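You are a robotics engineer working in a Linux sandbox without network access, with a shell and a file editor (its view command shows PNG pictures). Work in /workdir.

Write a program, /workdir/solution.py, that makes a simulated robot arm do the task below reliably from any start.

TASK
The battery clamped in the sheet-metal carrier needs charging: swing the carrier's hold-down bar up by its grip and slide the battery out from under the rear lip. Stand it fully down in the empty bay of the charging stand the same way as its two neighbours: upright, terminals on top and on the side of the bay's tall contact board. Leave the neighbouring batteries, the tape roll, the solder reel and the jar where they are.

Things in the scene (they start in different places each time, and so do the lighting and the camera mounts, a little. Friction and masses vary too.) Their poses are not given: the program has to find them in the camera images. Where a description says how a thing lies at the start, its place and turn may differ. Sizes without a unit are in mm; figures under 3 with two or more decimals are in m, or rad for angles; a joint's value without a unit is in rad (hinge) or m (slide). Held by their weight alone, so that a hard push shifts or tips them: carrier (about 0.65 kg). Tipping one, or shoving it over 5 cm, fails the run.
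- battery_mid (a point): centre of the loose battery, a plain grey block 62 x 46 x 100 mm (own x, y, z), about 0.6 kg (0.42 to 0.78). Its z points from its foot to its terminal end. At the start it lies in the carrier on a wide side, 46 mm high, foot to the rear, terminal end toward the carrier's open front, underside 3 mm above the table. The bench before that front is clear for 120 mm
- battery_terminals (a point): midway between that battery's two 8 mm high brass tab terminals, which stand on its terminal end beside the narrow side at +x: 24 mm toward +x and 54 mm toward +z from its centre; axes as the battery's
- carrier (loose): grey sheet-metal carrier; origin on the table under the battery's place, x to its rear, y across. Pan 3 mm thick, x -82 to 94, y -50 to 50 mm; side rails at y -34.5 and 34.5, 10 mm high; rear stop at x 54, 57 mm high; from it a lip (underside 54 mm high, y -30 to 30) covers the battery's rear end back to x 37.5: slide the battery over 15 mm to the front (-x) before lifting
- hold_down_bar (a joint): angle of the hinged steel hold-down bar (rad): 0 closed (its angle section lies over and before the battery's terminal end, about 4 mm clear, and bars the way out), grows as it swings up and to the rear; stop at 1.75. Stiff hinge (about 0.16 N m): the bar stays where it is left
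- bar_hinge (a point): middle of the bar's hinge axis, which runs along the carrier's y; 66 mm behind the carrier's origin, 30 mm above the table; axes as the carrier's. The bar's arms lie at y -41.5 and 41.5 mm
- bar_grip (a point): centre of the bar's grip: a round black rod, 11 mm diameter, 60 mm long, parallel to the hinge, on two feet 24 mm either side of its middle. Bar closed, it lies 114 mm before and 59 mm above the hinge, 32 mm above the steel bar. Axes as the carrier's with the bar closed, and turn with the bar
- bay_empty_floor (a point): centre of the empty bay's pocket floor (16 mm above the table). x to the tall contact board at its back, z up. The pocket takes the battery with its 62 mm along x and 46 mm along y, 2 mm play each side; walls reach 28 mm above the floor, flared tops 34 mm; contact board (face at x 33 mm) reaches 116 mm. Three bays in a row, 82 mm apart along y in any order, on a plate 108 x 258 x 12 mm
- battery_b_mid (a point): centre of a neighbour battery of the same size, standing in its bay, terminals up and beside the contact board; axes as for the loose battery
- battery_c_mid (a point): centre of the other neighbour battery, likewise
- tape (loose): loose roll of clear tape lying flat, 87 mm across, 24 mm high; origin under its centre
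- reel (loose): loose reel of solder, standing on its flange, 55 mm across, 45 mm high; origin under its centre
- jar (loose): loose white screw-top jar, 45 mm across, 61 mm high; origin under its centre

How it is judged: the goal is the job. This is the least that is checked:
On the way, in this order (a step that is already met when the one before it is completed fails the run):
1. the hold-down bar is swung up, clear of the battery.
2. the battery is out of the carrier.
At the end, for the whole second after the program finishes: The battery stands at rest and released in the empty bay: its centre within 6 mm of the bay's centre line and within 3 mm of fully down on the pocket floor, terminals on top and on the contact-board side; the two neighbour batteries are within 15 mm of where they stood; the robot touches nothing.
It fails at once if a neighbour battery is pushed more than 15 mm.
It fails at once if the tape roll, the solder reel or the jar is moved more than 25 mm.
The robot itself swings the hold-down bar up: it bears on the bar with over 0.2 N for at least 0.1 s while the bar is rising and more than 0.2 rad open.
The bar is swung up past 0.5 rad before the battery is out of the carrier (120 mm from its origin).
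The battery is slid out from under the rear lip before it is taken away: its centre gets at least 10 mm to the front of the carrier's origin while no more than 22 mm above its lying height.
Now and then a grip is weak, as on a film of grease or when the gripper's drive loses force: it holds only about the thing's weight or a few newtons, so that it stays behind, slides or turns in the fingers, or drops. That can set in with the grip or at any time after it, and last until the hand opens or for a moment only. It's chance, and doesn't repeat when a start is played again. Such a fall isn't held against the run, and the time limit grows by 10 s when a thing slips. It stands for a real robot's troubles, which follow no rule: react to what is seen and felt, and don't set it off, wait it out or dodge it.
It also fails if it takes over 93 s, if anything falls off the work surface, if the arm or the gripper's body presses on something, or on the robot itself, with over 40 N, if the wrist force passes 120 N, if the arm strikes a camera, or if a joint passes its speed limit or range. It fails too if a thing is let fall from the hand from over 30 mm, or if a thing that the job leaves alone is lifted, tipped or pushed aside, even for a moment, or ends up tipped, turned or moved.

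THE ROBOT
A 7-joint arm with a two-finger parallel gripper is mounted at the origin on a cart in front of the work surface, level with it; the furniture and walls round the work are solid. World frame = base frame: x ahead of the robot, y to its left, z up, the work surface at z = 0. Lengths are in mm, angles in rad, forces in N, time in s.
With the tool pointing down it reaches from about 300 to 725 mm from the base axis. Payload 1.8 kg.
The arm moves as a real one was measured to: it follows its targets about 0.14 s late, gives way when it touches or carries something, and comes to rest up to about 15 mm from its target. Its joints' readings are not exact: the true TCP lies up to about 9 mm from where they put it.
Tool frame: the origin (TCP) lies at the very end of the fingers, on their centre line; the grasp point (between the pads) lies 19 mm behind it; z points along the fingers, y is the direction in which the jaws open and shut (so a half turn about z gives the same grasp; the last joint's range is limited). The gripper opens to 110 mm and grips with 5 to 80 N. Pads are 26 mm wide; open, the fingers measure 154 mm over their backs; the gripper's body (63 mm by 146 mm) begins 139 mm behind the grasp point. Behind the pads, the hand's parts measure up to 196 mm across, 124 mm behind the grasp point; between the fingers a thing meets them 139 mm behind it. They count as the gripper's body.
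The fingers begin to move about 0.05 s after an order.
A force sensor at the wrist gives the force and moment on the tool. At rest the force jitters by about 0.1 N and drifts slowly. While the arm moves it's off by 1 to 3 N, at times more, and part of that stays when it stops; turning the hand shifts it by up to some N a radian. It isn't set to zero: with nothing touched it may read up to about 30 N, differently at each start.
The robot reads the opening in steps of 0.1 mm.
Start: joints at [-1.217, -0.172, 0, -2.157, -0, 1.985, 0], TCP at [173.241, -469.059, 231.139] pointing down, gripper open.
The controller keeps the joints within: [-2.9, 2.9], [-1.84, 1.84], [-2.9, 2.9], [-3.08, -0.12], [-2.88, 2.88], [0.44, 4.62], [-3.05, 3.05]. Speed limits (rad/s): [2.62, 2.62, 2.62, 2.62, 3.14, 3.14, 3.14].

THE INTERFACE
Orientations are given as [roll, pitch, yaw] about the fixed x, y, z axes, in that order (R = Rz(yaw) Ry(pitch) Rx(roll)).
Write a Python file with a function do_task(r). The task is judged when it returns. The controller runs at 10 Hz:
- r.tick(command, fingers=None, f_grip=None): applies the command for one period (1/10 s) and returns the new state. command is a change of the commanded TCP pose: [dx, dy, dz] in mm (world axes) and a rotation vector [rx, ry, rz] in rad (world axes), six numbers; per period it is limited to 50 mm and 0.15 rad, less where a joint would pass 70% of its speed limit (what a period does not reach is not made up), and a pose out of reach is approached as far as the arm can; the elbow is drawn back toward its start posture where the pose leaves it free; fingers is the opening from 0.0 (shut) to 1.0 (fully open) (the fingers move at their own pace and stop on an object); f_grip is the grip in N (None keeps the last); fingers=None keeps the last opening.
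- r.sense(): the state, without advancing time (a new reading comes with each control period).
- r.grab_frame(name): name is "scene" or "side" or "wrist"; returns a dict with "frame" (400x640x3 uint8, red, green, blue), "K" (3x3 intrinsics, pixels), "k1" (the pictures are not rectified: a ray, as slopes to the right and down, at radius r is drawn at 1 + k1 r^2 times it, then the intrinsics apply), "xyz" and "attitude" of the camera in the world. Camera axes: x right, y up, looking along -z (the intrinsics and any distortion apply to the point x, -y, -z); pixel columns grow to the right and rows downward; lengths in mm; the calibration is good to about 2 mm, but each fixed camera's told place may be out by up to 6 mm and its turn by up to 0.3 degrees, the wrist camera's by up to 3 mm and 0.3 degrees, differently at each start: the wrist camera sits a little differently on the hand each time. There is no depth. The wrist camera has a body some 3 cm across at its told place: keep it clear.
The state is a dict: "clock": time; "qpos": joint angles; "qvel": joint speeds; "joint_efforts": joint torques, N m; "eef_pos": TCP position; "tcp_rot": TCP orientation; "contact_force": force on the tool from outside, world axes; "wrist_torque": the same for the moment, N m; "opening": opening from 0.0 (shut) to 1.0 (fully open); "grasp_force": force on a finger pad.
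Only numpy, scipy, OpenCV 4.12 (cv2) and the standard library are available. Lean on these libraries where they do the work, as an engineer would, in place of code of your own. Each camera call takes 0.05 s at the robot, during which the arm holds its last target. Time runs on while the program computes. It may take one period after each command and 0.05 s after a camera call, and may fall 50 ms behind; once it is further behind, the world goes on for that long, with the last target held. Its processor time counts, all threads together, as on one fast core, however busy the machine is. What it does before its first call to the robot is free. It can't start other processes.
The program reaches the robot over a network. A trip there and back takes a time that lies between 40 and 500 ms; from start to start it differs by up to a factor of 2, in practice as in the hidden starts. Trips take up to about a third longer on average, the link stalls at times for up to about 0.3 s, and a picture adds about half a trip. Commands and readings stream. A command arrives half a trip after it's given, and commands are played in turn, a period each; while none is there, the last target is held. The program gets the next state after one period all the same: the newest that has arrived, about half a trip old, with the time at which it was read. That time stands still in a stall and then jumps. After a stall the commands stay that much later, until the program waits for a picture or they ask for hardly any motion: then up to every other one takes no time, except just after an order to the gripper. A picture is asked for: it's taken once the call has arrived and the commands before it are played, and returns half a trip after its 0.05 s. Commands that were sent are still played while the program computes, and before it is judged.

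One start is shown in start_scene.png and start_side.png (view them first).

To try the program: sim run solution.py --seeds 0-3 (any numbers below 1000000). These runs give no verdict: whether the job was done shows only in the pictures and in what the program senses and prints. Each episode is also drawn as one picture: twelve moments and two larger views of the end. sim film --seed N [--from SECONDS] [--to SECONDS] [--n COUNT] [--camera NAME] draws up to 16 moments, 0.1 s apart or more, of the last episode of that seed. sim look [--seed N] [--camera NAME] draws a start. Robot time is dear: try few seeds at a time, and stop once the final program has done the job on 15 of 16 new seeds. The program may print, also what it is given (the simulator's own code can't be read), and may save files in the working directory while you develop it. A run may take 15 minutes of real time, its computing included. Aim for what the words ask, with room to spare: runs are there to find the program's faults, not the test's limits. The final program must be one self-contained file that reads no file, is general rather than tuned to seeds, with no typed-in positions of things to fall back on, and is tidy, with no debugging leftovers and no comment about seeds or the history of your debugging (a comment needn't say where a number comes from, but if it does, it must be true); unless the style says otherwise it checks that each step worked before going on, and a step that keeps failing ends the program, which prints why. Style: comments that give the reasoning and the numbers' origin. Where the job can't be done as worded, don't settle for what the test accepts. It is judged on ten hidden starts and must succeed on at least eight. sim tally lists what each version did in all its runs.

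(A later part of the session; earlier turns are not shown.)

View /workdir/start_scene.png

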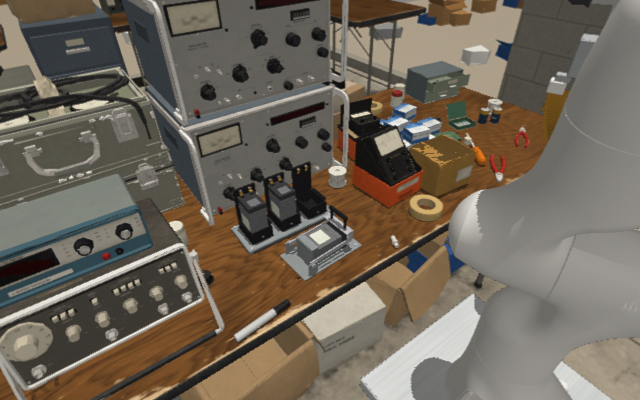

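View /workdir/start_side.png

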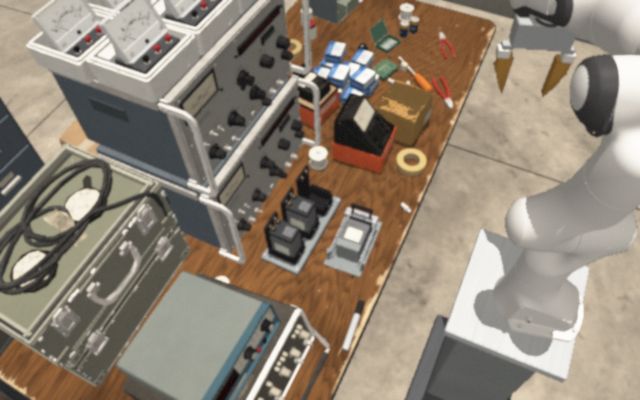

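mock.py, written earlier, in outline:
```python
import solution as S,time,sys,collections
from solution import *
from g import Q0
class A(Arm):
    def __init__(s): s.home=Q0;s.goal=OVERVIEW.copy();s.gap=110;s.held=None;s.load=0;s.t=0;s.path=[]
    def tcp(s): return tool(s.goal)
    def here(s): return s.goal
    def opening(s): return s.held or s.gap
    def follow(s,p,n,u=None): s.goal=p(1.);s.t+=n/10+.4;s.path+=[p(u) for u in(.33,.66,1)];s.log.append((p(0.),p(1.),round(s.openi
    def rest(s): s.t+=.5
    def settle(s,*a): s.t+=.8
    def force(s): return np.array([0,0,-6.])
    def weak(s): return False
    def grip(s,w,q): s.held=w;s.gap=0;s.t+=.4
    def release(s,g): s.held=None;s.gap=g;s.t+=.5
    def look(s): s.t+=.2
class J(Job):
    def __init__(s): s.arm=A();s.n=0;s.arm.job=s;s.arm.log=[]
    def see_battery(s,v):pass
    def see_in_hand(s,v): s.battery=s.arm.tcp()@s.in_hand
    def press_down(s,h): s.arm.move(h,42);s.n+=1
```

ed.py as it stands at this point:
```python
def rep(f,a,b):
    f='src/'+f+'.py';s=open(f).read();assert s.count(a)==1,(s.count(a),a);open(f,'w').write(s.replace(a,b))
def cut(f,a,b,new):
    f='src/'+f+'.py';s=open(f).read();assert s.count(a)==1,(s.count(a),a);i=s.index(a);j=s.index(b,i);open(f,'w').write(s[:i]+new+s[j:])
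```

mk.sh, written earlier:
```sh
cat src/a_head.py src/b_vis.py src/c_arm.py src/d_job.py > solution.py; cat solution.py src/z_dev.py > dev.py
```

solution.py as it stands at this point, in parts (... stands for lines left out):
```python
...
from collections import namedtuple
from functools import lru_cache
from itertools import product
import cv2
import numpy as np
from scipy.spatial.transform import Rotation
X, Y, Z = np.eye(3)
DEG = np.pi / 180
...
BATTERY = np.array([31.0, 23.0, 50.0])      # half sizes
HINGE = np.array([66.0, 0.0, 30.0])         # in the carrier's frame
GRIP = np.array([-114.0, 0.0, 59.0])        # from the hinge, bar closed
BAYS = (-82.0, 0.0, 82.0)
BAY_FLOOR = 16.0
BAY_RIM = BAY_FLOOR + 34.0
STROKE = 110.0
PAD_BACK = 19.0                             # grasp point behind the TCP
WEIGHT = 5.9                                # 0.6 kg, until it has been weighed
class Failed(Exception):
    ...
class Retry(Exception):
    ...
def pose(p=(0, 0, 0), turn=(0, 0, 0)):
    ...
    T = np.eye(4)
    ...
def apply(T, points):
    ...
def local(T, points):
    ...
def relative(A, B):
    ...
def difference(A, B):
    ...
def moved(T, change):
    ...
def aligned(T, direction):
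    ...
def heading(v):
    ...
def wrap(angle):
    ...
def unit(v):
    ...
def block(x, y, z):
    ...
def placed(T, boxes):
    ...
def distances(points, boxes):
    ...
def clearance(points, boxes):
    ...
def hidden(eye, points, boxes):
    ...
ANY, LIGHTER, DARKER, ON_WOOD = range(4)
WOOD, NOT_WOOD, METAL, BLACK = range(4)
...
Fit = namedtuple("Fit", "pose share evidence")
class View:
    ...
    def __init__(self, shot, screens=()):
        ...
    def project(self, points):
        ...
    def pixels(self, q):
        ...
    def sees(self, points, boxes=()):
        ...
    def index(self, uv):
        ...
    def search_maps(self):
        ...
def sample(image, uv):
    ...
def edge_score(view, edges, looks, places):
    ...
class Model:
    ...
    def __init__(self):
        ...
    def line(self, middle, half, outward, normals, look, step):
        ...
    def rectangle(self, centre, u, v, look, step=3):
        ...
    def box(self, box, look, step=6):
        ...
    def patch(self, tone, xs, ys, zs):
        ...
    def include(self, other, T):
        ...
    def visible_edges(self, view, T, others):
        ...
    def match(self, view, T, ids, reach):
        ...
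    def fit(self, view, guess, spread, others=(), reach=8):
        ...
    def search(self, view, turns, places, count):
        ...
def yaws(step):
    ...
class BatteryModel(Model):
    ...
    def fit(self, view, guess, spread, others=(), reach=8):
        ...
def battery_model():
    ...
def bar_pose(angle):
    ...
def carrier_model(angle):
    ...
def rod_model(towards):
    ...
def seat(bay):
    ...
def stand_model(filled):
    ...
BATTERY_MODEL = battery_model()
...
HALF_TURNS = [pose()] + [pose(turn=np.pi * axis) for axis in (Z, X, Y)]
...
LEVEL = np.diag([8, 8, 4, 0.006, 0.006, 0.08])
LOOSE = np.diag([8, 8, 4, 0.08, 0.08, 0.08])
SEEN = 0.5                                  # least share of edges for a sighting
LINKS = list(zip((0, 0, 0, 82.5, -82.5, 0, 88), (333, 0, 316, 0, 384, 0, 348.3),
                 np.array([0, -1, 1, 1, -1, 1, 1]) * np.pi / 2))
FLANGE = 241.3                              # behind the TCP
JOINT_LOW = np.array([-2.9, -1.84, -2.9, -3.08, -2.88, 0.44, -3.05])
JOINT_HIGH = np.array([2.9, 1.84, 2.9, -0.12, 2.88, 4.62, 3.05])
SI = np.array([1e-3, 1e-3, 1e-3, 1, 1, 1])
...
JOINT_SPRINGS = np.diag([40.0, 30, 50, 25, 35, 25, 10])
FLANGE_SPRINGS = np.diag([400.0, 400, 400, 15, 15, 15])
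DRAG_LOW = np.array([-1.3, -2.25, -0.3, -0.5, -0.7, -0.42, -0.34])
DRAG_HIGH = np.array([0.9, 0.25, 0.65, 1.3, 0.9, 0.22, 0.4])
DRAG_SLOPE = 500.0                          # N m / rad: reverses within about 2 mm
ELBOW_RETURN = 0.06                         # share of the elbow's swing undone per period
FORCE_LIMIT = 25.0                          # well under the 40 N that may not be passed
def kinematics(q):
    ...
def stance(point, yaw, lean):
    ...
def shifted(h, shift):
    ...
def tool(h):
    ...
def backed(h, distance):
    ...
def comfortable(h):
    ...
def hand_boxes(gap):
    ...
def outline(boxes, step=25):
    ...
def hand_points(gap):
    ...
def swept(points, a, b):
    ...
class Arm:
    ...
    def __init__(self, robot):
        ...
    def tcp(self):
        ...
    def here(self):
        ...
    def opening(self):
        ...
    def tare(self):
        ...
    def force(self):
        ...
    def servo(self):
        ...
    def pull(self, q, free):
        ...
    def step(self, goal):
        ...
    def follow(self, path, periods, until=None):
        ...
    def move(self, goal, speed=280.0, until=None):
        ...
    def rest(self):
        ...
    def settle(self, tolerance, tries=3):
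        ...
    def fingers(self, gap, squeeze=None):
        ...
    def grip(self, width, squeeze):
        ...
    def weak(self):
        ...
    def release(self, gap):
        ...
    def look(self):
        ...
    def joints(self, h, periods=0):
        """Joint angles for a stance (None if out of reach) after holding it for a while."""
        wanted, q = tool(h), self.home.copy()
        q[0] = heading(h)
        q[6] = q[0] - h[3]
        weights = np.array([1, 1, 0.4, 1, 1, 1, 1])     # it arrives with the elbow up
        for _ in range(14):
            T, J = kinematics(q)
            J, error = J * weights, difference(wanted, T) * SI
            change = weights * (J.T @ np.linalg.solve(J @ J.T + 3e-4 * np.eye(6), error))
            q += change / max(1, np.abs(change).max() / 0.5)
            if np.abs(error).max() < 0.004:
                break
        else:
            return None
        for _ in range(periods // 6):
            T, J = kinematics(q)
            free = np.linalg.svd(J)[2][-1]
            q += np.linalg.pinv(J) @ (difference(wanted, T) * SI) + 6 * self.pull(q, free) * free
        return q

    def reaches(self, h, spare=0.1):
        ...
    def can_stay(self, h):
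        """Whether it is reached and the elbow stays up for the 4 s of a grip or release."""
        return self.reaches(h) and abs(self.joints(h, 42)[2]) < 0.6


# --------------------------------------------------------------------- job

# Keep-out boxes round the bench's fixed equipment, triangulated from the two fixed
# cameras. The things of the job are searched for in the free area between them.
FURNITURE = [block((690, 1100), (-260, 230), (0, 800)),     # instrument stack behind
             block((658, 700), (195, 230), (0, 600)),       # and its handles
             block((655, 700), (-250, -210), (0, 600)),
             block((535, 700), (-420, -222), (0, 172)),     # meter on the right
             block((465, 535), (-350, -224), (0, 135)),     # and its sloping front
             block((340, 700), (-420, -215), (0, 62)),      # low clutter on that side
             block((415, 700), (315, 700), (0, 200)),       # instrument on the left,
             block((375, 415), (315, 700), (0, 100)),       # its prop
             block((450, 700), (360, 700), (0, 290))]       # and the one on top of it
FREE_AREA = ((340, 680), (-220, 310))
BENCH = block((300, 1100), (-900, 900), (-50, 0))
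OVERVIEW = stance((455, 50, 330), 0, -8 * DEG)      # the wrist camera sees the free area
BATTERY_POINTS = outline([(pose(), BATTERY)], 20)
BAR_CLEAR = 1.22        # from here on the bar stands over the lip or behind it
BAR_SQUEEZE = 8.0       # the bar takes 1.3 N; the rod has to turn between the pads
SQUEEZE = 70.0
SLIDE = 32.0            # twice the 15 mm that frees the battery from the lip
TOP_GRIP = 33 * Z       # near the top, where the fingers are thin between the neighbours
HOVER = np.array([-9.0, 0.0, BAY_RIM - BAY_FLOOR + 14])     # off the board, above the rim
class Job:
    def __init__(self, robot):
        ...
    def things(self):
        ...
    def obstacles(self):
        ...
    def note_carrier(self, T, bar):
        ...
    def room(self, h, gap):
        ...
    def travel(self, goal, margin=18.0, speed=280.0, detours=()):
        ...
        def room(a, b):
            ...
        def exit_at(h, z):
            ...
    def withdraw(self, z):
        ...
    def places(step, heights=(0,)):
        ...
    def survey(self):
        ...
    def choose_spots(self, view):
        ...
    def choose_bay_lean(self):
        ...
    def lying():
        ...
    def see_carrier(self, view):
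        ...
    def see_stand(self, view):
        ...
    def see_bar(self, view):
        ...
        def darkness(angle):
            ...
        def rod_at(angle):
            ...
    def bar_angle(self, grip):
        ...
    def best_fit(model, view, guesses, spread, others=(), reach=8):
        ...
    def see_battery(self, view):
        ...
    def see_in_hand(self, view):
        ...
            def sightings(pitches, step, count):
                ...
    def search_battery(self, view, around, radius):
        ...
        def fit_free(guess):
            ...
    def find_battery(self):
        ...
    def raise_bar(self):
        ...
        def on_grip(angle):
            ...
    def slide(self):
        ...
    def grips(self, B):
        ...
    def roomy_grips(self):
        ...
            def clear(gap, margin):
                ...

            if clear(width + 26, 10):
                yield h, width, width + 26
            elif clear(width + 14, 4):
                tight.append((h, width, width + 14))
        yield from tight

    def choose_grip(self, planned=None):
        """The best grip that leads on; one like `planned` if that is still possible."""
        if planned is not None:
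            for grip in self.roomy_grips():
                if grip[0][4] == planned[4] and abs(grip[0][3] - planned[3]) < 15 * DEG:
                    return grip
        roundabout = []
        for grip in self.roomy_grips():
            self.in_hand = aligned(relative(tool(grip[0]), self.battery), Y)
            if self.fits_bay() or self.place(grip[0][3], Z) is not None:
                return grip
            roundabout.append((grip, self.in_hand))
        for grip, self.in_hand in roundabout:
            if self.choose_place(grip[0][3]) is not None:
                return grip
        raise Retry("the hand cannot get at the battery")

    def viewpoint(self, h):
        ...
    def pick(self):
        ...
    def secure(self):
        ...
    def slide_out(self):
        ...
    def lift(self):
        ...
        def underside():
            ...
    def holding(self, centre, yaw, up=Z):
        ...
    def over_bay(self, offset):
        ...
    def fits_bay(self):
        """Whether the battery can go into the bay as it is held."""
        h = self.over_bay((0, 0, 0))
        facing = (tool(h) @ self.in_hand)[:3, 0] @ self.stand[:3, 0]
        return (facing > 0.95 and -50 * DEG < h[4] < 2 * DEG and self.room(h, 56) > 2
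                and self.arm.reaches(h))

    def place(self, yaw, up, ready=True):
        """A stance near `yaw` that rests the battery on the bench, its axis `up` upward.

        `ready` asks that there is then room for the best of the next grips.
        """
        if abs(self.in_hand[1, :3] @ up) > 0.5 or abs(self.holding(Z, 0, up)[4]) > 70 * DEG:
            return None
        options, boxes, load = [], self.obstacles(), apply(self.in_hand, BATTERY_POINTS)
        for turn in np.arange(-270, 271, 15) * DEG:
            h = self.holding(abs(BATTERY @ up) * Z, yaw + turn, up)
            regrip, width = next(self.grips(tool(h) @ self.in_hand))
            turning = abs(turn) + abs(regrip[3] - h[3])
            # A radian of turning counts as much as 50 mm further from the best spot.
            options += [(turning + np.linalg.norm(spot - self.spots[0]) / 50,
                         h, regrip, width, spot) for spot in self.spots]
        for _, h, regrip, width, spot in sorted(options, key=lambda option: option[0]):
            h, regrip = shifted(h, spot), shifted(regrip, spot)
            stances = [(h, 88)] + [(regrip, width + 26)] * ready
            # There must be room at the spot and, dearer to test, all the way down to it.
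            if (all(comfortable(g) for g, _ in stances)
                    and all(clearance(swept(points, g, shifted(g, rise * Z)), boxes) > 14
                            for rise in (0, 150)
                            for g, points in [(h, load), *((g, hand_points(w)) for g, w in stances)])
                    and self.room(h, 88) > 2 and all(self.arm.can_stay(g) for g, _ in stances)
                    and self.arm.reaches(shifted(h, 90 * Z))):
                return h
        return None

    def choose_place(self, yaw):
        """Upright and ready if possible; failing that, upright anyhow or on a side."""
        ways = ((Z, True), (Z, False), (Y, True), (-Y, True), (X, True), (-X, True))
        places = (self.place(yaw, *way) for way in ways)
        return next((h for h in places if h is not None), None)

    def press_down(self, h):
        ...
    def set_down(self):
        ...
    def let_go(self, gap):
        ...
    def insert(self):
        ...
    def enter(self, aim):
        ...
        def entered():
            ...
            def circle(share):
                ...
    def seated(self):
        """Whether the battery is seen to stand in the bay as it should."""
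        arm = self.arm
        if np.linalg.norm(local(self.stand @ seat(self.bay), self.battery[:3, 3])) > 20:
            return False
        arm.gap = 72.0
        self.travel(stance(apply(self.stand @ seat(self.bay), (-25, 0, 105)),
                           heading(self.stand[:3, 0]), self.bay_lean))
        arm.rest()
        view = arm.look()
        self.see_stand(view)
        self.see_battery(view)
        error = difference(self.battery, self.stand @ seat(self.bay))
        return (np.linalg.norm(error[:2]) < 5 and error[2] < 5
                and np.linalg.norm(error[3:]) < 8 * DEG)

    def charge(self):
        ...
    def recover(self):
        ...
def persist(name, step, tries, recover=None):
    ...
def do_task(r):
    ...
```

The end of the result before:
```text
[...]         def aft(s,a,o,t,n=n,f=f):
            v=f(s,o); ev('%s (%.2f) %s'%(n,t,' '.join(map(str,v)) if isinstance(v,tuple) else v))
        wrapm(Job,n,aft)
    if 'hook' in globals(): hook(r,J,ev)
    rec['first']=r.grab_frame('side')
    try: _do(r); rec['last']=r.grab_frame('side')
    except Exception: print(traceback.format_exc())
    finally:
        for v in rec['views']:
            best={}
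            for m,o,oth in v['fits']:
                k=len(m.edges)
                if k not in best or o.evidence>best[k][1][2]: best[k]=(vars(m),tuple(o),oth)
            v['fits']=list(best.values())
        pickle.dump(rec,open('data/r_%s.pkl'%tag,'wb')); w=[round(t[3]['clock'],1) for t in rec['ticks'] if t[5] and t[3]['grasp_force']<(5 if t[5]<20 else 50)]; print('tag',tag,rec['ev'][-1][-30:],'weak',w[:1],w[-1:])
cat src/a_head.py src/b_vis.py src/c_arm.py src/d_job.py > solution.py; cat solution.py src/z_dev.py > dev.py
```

```bash
cd /workdir && cat > dbg.py <<'E'
import sys; ks=list(map(int,sys.argv[1:])); sys.argv=['x','start','1']
import mock
from mock import *
def wr(n):
    f=getattr(Job,n)
    def g(s,*a,**k):
        try:o=f(s,*a,**k)
        except Retry as e: print('  !!',n,e,a[:1] and a[0]/[1,1,1,DEG,DEG] if n=='travel' else '',s.arm.goal/[1,1,1,DEG,DEG]);raise
        if n=='choose_grip': print(n,o[0]/[1,1,1,DEG,DEG],o[1:])
        if n=='fits_bay':
            h=s.over_bay((0,0,0))
            if -50*DEG<h[4]<2*DEG and (tool(h) @ s.in_hand)[:3, 0] @ s.stand[:3, 0]>.95: print(n,o,h/[1,1,1,DEG,DEG],s.room(h,56),s.arm.reaches(h),np.argmin([clearance(apply(tool(h),hand_points(56)),[b]) for b in s.obstacles()]))
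        return o
    setattr(Job,n,g)
for n in('choose_grip','fits_bay','travel'):wr(n)
for k in ks: print(k); print(one(k))
E
OMP_NUM_THREADS=1 python dbg.py 207 209 13 179 | uniq | cut -c1-250 | awk 'NR<200' | awk '!s[$0]++'; OMP_NUM_THREADS=1 python mock.py start 300 | cut -c1-250
```

```text
207
choose_grip [472.  38.  37. -70.  42.] (np.float64(62.0), np.float64(88.0))
fits_bay False [615.  24.  99.   1.  -0.] -15.408752 True 0
choose_grip [ 522.  -94.   83. -160.    0.] (np.float64(46.0), np.float64(72.0))
('regripping does not get the battery into the bay', 6, 61, 0.4, [], 207, (array([470.,  44.]), 110, array([614., 106.]), 1.68, -82.0, -15, (array([424., 173., 182.,  20.,   0.]), array([424., 173., 195.,  20.,   0.]), 21, 9), array([12., 40.])))
209
choose_grip [443. 105.  37. -75.  42.] (np.float64(62.0), np.float64(88.0))
fits_bay False [626. 156.  99.  -7.   0.] -28.962036 True 0
choose_grip [ 480.  -31.   83. -150.    0.] (np.float64(46.0), np.float64(72.0))
('regripping does not get the battery into the bay', 6, 61, 0.4, [], 209, (array([442., 111.]), 105, array([616.,  75.]), 1.68, 82.0, -24, (array([406., 243., 182.,  15.,   0.]), array([406., 243., 195.,  15.,   0.]), 21, 9), array([12., 21.])))
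13
choose_grip [440. 158.  37. -82.  42.] (np.float64(62.0), np.float64(88.0))
fits_bay True [627. 177.  99.  -3. -24.] 6.5323334 True 27
choose_grip [ 459.  -10.   83. -157.  -24.] (np.float64(46.0), np.float64(72.0))
  !! travel there is no clear way for the hand [602. 178. 171.  -3. -24.] [627. 177. 161.  -3. -24.]
('there is no clear way for the hand', 2, 33, 0.2, [], 13, (array([439., 164.]), 98, array([623.,  95.]), 1.35, 82.0, -24, (array([618., 177., 147.,  -3., -24.]), array([627., 177., 139.,  -3., -24.]), 46, 1), array([-2.,  6.])))
179
choose_grip [466. -49.  37.  82. -36.] (np.float64(62.0), np.float64(88.0))
fits_bay True [632. 200.  99.  -5. -24.] 3.9297485 True 1
choose_grip [ 445.  158.   83. -128.  -24.] (np.float64(46.0), np.float64(72.0))
  !! travel there is no clear way for the hand [615. 202. 147.  -5. -24.] [ 445.  158.  111. -128.  -24.]
('there is no clear way for the hand', 1, 27, 0.6, [], 179, (array([467., -43.]), 82, array([625., 119.]), 1.68, 82.0, -24, (array([486.,  92., 182.,  -8.,   0.]), array([486.,  92., 198.,  -8.,   0.]), 21, 9), array([12., 68.])))
start Counter({('ok', 2): 282, ('ok', 3): 6, ('regripping does not get the battery into the bay', 6): 5, ('the hand cannot get at the battery', 0): 3, ('there is no clear way for the hand', 2): 3, ('there is no clear way for the hand', 1): 1}) time [
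   ('the hand cannot get at the battery', 0, 0, 3.8, [], 12, (array([451., -21.]), 101, array([625.,  -5.]), 1.68, 0.0, -15, 0, [99, 99]))
   ('there is no clear way for the hand', 2, 33, 0.1, [], 13, (array([439., 164.]), 98, array([623.,  95.]), 1.35, 82.0, -24, (array([618., 177., 147.,  -3., -24.]), array([627., 177., 139.,  -3., -24.]), 46, 1), array([-2.,  6.])))
   ('the hand cannot get at the battery', 0, 0, 3.5, [], 43, (array([461., -22.]), 105, array([603., -32.]), 1.68, 0.0, -15, 0, [99, 99]))
   ('the hand cannot get at the battery', 0, 0, 0.0, [], 60, (array([472.,  62.]), 116, array([603., -26.]), 1.68, -82.0, -15, 0, [99, 99]))
   ('there is no clear way for the hand', 2, 33, 0.2, [], 91, (array([471., 153.]), 80, array([624.,  96.]), 1.35, 82.0, -24, (array([619., 178., 147.,  -3., -24.]), array([628., 178., 139.,  -3., -24.]), 46, 1), array([-2.,  6.])))
   ('there is no clear way for the hand', 1, 27, 0.6, [], 179, (array([467., -43.]), 82, array([625., 119.]), 1.68, 82.0, -24, (array([486.,  92., 182.,  -8.,   0.]), array([486.,  92., 198.,  -8.,   0.]), 21, 9), array([12., 68.])))
   ('regripping does not get the battery into the bay', 6, 61, 0.4, [], 207, (array([470.,  44.]), 110, array([614., 106.]), 1.68, -82.0, -15, (array([424., 173., 182.,  20.,   0.]), array([424., 173., 195.,  20.,   0.]), 21, 9), array([12., 40.])))
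   ('regripping does not get the battery into the bay', 6, 61, 0.3, [], 209, (array([442., 111.]), 105, array([616.,  75.]), 1.68, 82.0, -24, (array([406., 243., 182.,  15.,   0.]), array([406., 243., 195.,  15.,   0.]), 21, 9), array([12., 21.])))
   ('there is no clear way for the hand', 2, 33, 0.2, [], 91, (array([471., 153.]), 80, array([624.,  96.]), 1.35, 82.0, -24, (array([619., 178., 147.,  -3., -24.]), array([628., 178., 139.,  -3., -24.]), 46, 1), array([-2.,  6.])))
   ('there is no clear way for the hand', 2, 33, 0.1, [], 13, (array([439., 164.]), 98, array([623.,  95.]), 1.35, 82.0, -24, (array([618., 177., 147.,  -3., -24.]), array([627., 177., 139.,  -3., -24.]), 46, 1), array([-2.,  6.])))
   ('ok', 2, 37, 0.2, [], 4, (array([462.,  17.]), 108, array([614., 121.]), 1.68, 82.0, -24, (array([614., 204., 147.,  -6., -24.]), array([623., 203., 139.,  -6., -24.]), 46, 1), array([2., 6.])))
   ('ok', 2, 34, 0.2, [], 183, (array([468., 112.]), 111, array([624.,  75.]), 1.68, 82.0, -24, (array([632., 157.,  99.,  -6., -24.]), array([605., 160., 161.,  -6., -24.]), 60, 1), array([2., 6.])))
   ('ok', 2, 35, 0.2, [], 7, (array([449., 145.]), 65, array([624.,  89.]), 1.4, 82.0, -24, (array([620., 172., 147.,  -4., -24.]), array([629., 171., 139.,  -4., -24.]), 46, 1), array([3., 6.])))
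   ('ok', 2, 34, 0.1, [], 89, (array([459., 152.]), 106, array([620.,  82.]), 1.35, 82.0, -24, (array([630., 163.,  99.,  -7., -24.]), array([603., 167., 161.,  -7., -24.]), 60, 1), array([4., 6.])))
   ('ok', 2, 36, 0.2, [], 122, (array([471.,  50.]), 106, array([606.,  25.]), 1.68, 82.0, -15, (array([ 517., -114.,  207.,   -4.,  -15.]), array([533., 113., 207.,  -4., -15.]), 46, 12), array([11.,  2.])))
   ('ok', 2, 40, 0.4, [], 64, (array([472., -58.]), 117, array([615., -24.]), 1.68, 0.0, -15, (array([409.,  64., 182.,  27.,   0.]), array([409.,  64., 203.,  27.,   0.]), 21, 9), array([12.,  4.])))
```

```bash
cd /workdir && cat > dbg2.py <<'E'
import sys; ks=list(map(int,sys.argv[1:])); sys.argv=['x','start','1']
from mock import *
f=Job.place
def g(s,yaw,up,ready=True):
    o=f(s,yaw,up,ready); print('place',round(yaw/DEG),up,ready,None if o is None else o/[1,1,1,DEG,DEG]); global JJ; JJ=s; return o
Job.place=g
f2=Job.choose_grip
def g2(s,*a):
    global JJ; JJ=s
    if not a: print('roomy',[(h[3:]/DEG,w) for h,_,w in s.roomy_grips()])
    return f2(s,*a)
Job.choose_grip=g2
for k in ks: print(k); print(one(k)[0]); print(np.array(JJ.spots)[:,:2].astype(int).tolist())
E
OMP_NUM_THREADS=1 python dbg2.py 207 209 12 43 60 | sed 's/np.float64//g;s/array//g' | cut -c1-500 | awk '!s[$0]++' | grep -v '\[ *-*[01]\. .* -*0\.\] True None'
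```

```text
207
roomy [(([-70.,  42.]), (88.0)), (([-70.,  36.]), (88.0)), (([-70.,  50.]), (88.0)), (([110., -42.]), (88.0)), (([110., -36.]), (88.0)), (([110., -50.]), (88.0)), (([-70.,  30.]), (88.0)), (([-70.,  24.]), (88.0)), (([110., -30.]), (88.0)), (([110., -24.]), (88.0)), (([-70.,   0.]), (88.0)), (([110.,   0.]), (88.0))]
place -70 [0. 0. 1.] True [518. -84.  56. -70. -48.]
roomy [(([-160.,    0.]), (72.0)), (([-160.,   25.]), (72.0)), (([20.,  0.]), (72.0)), (([ 20., -25.]), (72.0)), (([-70.,   0.]), (88.0)), (([-70., -25.]), (88.0)), (([-70.,  25.]), (88.0)), (([110.,   0.]), (88.0)), (([110., -25.]), (88.0)), (([110.,  25.]), (88.0)), (([-160.,  -15.]), (60.0))]
place -160 [0. 0. 1.] True [ 522.  -94.   83. -160.   -0.]
regripping does not get the battery into the bay
[[522, -94], [494, -94], [522, -122], [550, -94], [536, -66], [494, -122], [550, -122], [564, -66], [466, -94], [522, -150], [578, -94], [466, -122], [494, -150], [550, -150], [578, -122], [466, -150], [592, -66], [578, -150], [606, -94], [606, -122], [438, -94], [438, -122], [606, -150], [620, -66], [438, -150], [634, -94], [634, -122], [634, -150], [410, -94], [410, -66], [410, -122], [410, -150], [396, -38], [515, 186], [487, 193], [459, 193], [515, 214], [487, 221], [459, 221], [431, 200], [
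209
roomy [(([-75.,  42.]), (88.0)), (([-75.,  36.]), (88.0)), (([105., -42.]), (88.0)), (([105., -36.]), (88.0)), (([-75.,  30.]), (88.0)), (([-75.,  24.]), (88.0)), (([105., -30.]), (88.0)), (([105., -24.]), (88.0)), (([-75.,   0.]), (88.0)), (([105.,   0.]), (88.0)), (([-75.,  50.]), (76.0)), (([105., -50.]), (76.0)), (([-75.,  58.]), (76.0)), (([105., -58.]), (76.0))]
place -75 [0. 0. 1.] True [474. -21.  56. -60. -48.]
roomy [(([-150.,    0.]), (72.0)), (([-150.,   25.]), (72.0)), (([30.,  0.]), (72.0)), (([ 30., -25.]), (72.0)), (([-60.,   0.]), (88.0)), (([-60., -25.]), (88.0)), (([-60.,  25.]), (88.0)), (([120.,   0.]), (88.0)), (([120., -25.]), (88.0)), (([120.,  25.]), (88.0))]
place -150 [0. 0. 1.] True [ 480.  -31.   83. -150.    0.]
[[480, -31], [452, -31], [501, -10], [480, -59], [452, -59], [508, -66], [480, -87], [452, -87], [508, -94], [536, -94], [480, -115], [424, -31], [452, -115], [424, -59], [508, -122], [564, -94], [536, -122], [424, -87], [480, -143], [452, -143], [508, -150], [564, -122], [592, -101], [536, -150], [424, -115], [564, -150], [396, -31], [592, -129], [396, -59], [620, -101], [424, -143], [396, -87], [592, -157], [620, -129], [396, -115], [620, -157], [529, 158], [396, -143], [522, 186], [515, 214],
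12
roomy [(([101., -36.]), (88.0)), (([-79.,  30.]), (88.0)), (([-79.,  24.]), (88.0)), (([101., -30.]), (88.0)), (([101., -24.]), (88.0)), (([-79.,   0.]), (88.0)), (([101.,   0.]), (88.0))]
place 101 [0. 0. 1.] True None
place -79 [0. 0. 1.] True None
place 101 [0. 0. 1.] False None
place -79 [0. 0. 1.] False None
the hand cannot get at the battery
[[480, -157], [452, -157], [508, -157], [424, -157], [396, -157], [529, 67], [529, 95], [508, 116], [480, 123], [536, 123], [452, 130], [501, 144], [473, 151], [529, 151], [445, 158], [424, 130], [494, 172], [557, 165], [466, 179], [522, 179], [396, 109], [585, 172], [487, 200], [550, 193], [438, 186], [417, 158], [459, 207], [515, 207], [396, 137], [578, 200], [606, 193], [543, 221], [480, 228], [452, 235], [508, 235], [571, 228], [431, 214], [599, 221], [410, 186], [536, 249], [480, 256], [592
43
roomy [(([-75.,   0.]), (88.0)), (([105.,   0.]), (88.0)), (([105., -36.]), (76.0)), (([-75.,  30.]), (76.0)), (([-75.,  24.]), (76.0)), (([105., -30.]), (76.0)), (([105., -24.]), (76.0))]
place -75 [0. 0. 1.] True None
place 105 [0. 0. 1.] True None
place -75 [0. 0. 1.] False None
place 105 [0. 0. 1.] False None
[[501, -157], [473, -157], [445, -157], [417, -157], [396, -136], [501, 123], [473, 123], [529, 137], [445, 130], [557, 137], [501, 151], [473, 151], [585, 144], [613, 144], [529, 165], [445, 158], [557, 165], [417, 123], [501, 179], [473, 179], [585, 172], [396, 102], [529, 193], [445, 186], [557, 193], [417, 151], [501, 207], [473, 207], [606, 193], [529, 221], [578, 214], [445, 214], [417, 179], [501, 235], [473, 235], [557, 235], [599, 235], [529, 249], [445, 242], [417, 207], [578, 256], [4
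60
roomy []
[[508, -66], [508, -94], [480, -73], [515, -122], [480, -101], [487, -129], [515, -150], [452, -80], [452, -108], [487, -157], [459, -136], [424, -66], [431, -129], [424, -94], [438, -157], [417, -38], [403, -115], [410, -150], [403, -10], [396, -66], [536, 144], [564, 144], [592, 151], [620, 151], [536, 172], [564, 172], [592, 179], [515, 193], [543, 200], [571, 200], [599, 207], [494, 214], [452, 207], [522, 221], [550, 228], [578, 228], [473, 235], [606, 235], [501, 242], [529, 249], [445, 23
```

```bash
cd /workdir && cat > e.py <<'E'
from ed import *
rep('d_job','''             block((658, 700), (195, 230), (0, 600)),       # and its handles
''','''             block((660, 700), (199, 221), (0, 270)),       # and its handles
             block((678, 700), (199, 221), (0, 600)),
''')
cut('d_job','        roundabout = []\n','        raise Retry("the hand cannot get at','''        # Straight to the bay; else by way of one regrip; else by way of more.
        for leads_on in (lambda yaw: self.fits_bay(),
                         lambda yaw: self.place(yaw, Z) is not None,
                         lambda yaw: self.choose_place(yaw) is not None):
            for grip in grips:
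                self.in_hand = aligned(relative(tool(grip[0]), self.battery), Y)
                if leads_on(grip[0][3]):
                    return grip
''')
rep('d_job','''        # Straight to the bay; else''','''        grips = list(self.roomy_grips())
        # Straight to the bay; else''')
rep('d_job','def place(self, yaw, up, ready=True):','def place(self, yaw, up, ready=True, margin=14):')
cut('d_job','        for _, h, regrip, width, spot in sorted(','        return None\n\n    def choose_place','''
        def clear(points, g):
            # There must be room at the spot and, dearer to test, all the way down to it.
            return all(clearance(swept(points, g, end), boxes) > margin
                       for end in (g, shifted(g, 150 * Z)))

        for _, h, regrip, width, spot in sorted(options, key=lambda option: option[0]):
            h, regrip = shifted(h, spot), shifted(regrip, spot)
            stances = [(h, 88)] + [(regrip, width + 26), (backed(regrip, 45), width + 26)] * ready
            if (all(comfortable(g) for g, _ in stances)
                    and all(self.room(g, gap) > 2 for g, gap in stances)
                    and all(clear(hand_points(gap), g) for g, gap in stances) and clear(load, h)
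                    and all(self.arm.can_stay(g) for g, _ in stances)
                    and self.arm.reaches(shifted(h, 90 * Z))):
                return h
''')
rep('d_job','''        ways = ((Z, True), (Z, False), (Y, True), (-Y, True), (X, True), (-X, True))
''','''        ways = ((Z, True), (Z, False), (Z, False, 7), (Y, True), (-Y, True), (X, True), (-X, True))
''')
rep('d_job','''        self.travel(stance(apply(self.stand @ seat(self.bay), (-25, 0, 105)),
                           heading(self.stand[:3, 0]), self.bay_lean))
''','''        h = stance(apply(self.stand @ seat(self.bay), (-25, 0, 105)),
                   heading(self.stand[:3, 0]), self.bay_lean)
        if np.all(np.abs(h - arm.goal) < (35, 15, 20, 0.2, 0.2)):   # it has just let go
            arm.move(h)
        else:
            self.travel(h)
''')
E
python e.py && sh mk.sh && grep -n "def choose_grip" -A20 solution.py && OMP_NUM_THREADS=1 python mock.py start 400 | sed 's/array//g'| cut -c1-330
```

```text
1186:    def choose_grip(self, planned=None):
1187-        """The best grip that leads on; one like `planned` if that is still possible."""
1188-        if planned is not None:
1189-            for grip in self.roomy_grips():
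1190-                if grip[0][4] == planned[4] and abs(grip[0][3] - planned[3]) < 15 * DEG:
1191-                    return grip
1192-        grips = list(self.roomy_grips())
1193-        # Straight to the bay; else by way of one regrip; else by way of more.
1194-        for leads_on in (lambda yaw: self.fits_bay(),
1195-                         lambda yaw: self.place(yaw, Z) is not None,
1196-                         lambda yaw: self.choose_place(yaw) is not None):
1197-            for grip in grips:
1198-                self.in_hand = aligned(relative(tool(grip[0]), self.battery), Y)
1199-                if leads_on(grip[0][3]):
1200-                    return grip
1201-        raise Retry("the hand cannot get at the battery")
1202-
1203-    def viewpoint(self, h):
1204-        """Where to look from before a grip: from one side, a standing battery shows its foot."""
1205-        near, points = backed(h, 45), hand_points(round(self.arm.gap))
1206-        side = tool(h)[:3, 0] * [1, 1, 0] * (abs(self.battery[2, 2]) > 0.7)
start Counter({('ok', 2): 392, ('ok', 3): 5, ('the hand cannot get at the battery', 0): 1, ('there is no clear way for the hand', 1): 1, ('there is no clear way for the hand', 0): 1}) time [34. 39. 53.] cpu max 2.3 unreach 4
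   ('the hand cannot get at the battery', 0, 0, 0.0, [], 60, (([472.,  62.]), 116, ([603., -26.]), 1.68, -82.0, -15, 0, [99, 99]))
   ('there is no clear way for the hand', 1, 24, 0.3, [], 249, (([472., 155.]), 66, ([626., 115.]), 1.35, 82.0, -21, (([513., 245., 199., -24.,   0.]), ([485., 183., 197., -69.,   0.]), 21, 10), ([18., 61.])))
   ('there is no clear way for the hand', 0, 0, 0.1, [], 349, (([464.,  30.]), 116, ([616.,  93.]), 1.68, 82.0, -18, 0, [99, 99]))
   ('ok', 2, 37, 0.5, [], 179, (([467., -43.]), 82, ([625., 119.]), 1.68, 82.0, -21, (([623., 201., 147.,  -5., -21.]), ([632., 200., 139.,  -5., -21.]), 46, 1), ([-4.,  7.])))
   ('ok', 3, 46, 1.4, [], 302, (([444., -17.]), 102, ([619., 125.]), 1.68, 82.0, -15, (([ 483., -151.,  124.,  -18.,  -25.]), ([ 501., -157.,   83.,  -18.,  -25.]), 72, 5), ([-1.,  7.])))
   ('ok', 2, 35, 0.3, [], 91, (([471., 153.]), 80, ([624.,  96.]), 1.35, 82.0, -21, (([619., 178., 147.,  -3., -21.]), ([628., 178., 139.,  -3., -21.]), 46, 1), ([-0.,  7.])))
   ('ok', 2, 35, 1.8, [], 251, (([461., -15.]), 75, ([623.,   0.]), 1.68, -82.0, -15, (([ 457., -157.,  126., -180.,  -15.]), ([ 445., -157.,   83., -180.,  -15.]), 60, 5), ([1., 7.])))
   ('ok', 2, 34, 0.2, [], 13, (([439., 164.]), 98, ([623.,  95.]), 1.35, 82.0, -18, (([618., 177., 147.,  -3., -18.]), ([627., 177., 139.,  -3., -18.]), 46, 1), ([1., 7.])))
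   ('ok', 2, 34, 1.2, [], 260, (([458., -62.]), 92, ([619.,  77.]), 1.68, 82.0, -18, (([ 420.,  140.,  126., -133.,  -18.]), ([ 410.,  130.,   83., -133.,  -18.]), 72, 11), ([3., 7.])))
   ('ok', 2, 36, 0.3, [], 122, (([471.,  50.]), 106, ([606.,  25.]), 1.68, 82.0, -15, (([ 517., -114.,  207.,   -4.,  -15.]), ([533., 113., 207.,  -4., -15.]), 46, 13), ([11.,  2.])))
   ('ok', 2, 40, 0.5, [], 64, (([472., -58.]), 117, ([615., -24.]), 1.68, 0.0, -15, (([409.,  64., 182.,  27.,   0.]), ([409.,  64., 203.,  27.,   0.]), 21, 10), ([12.,  4.])))
```

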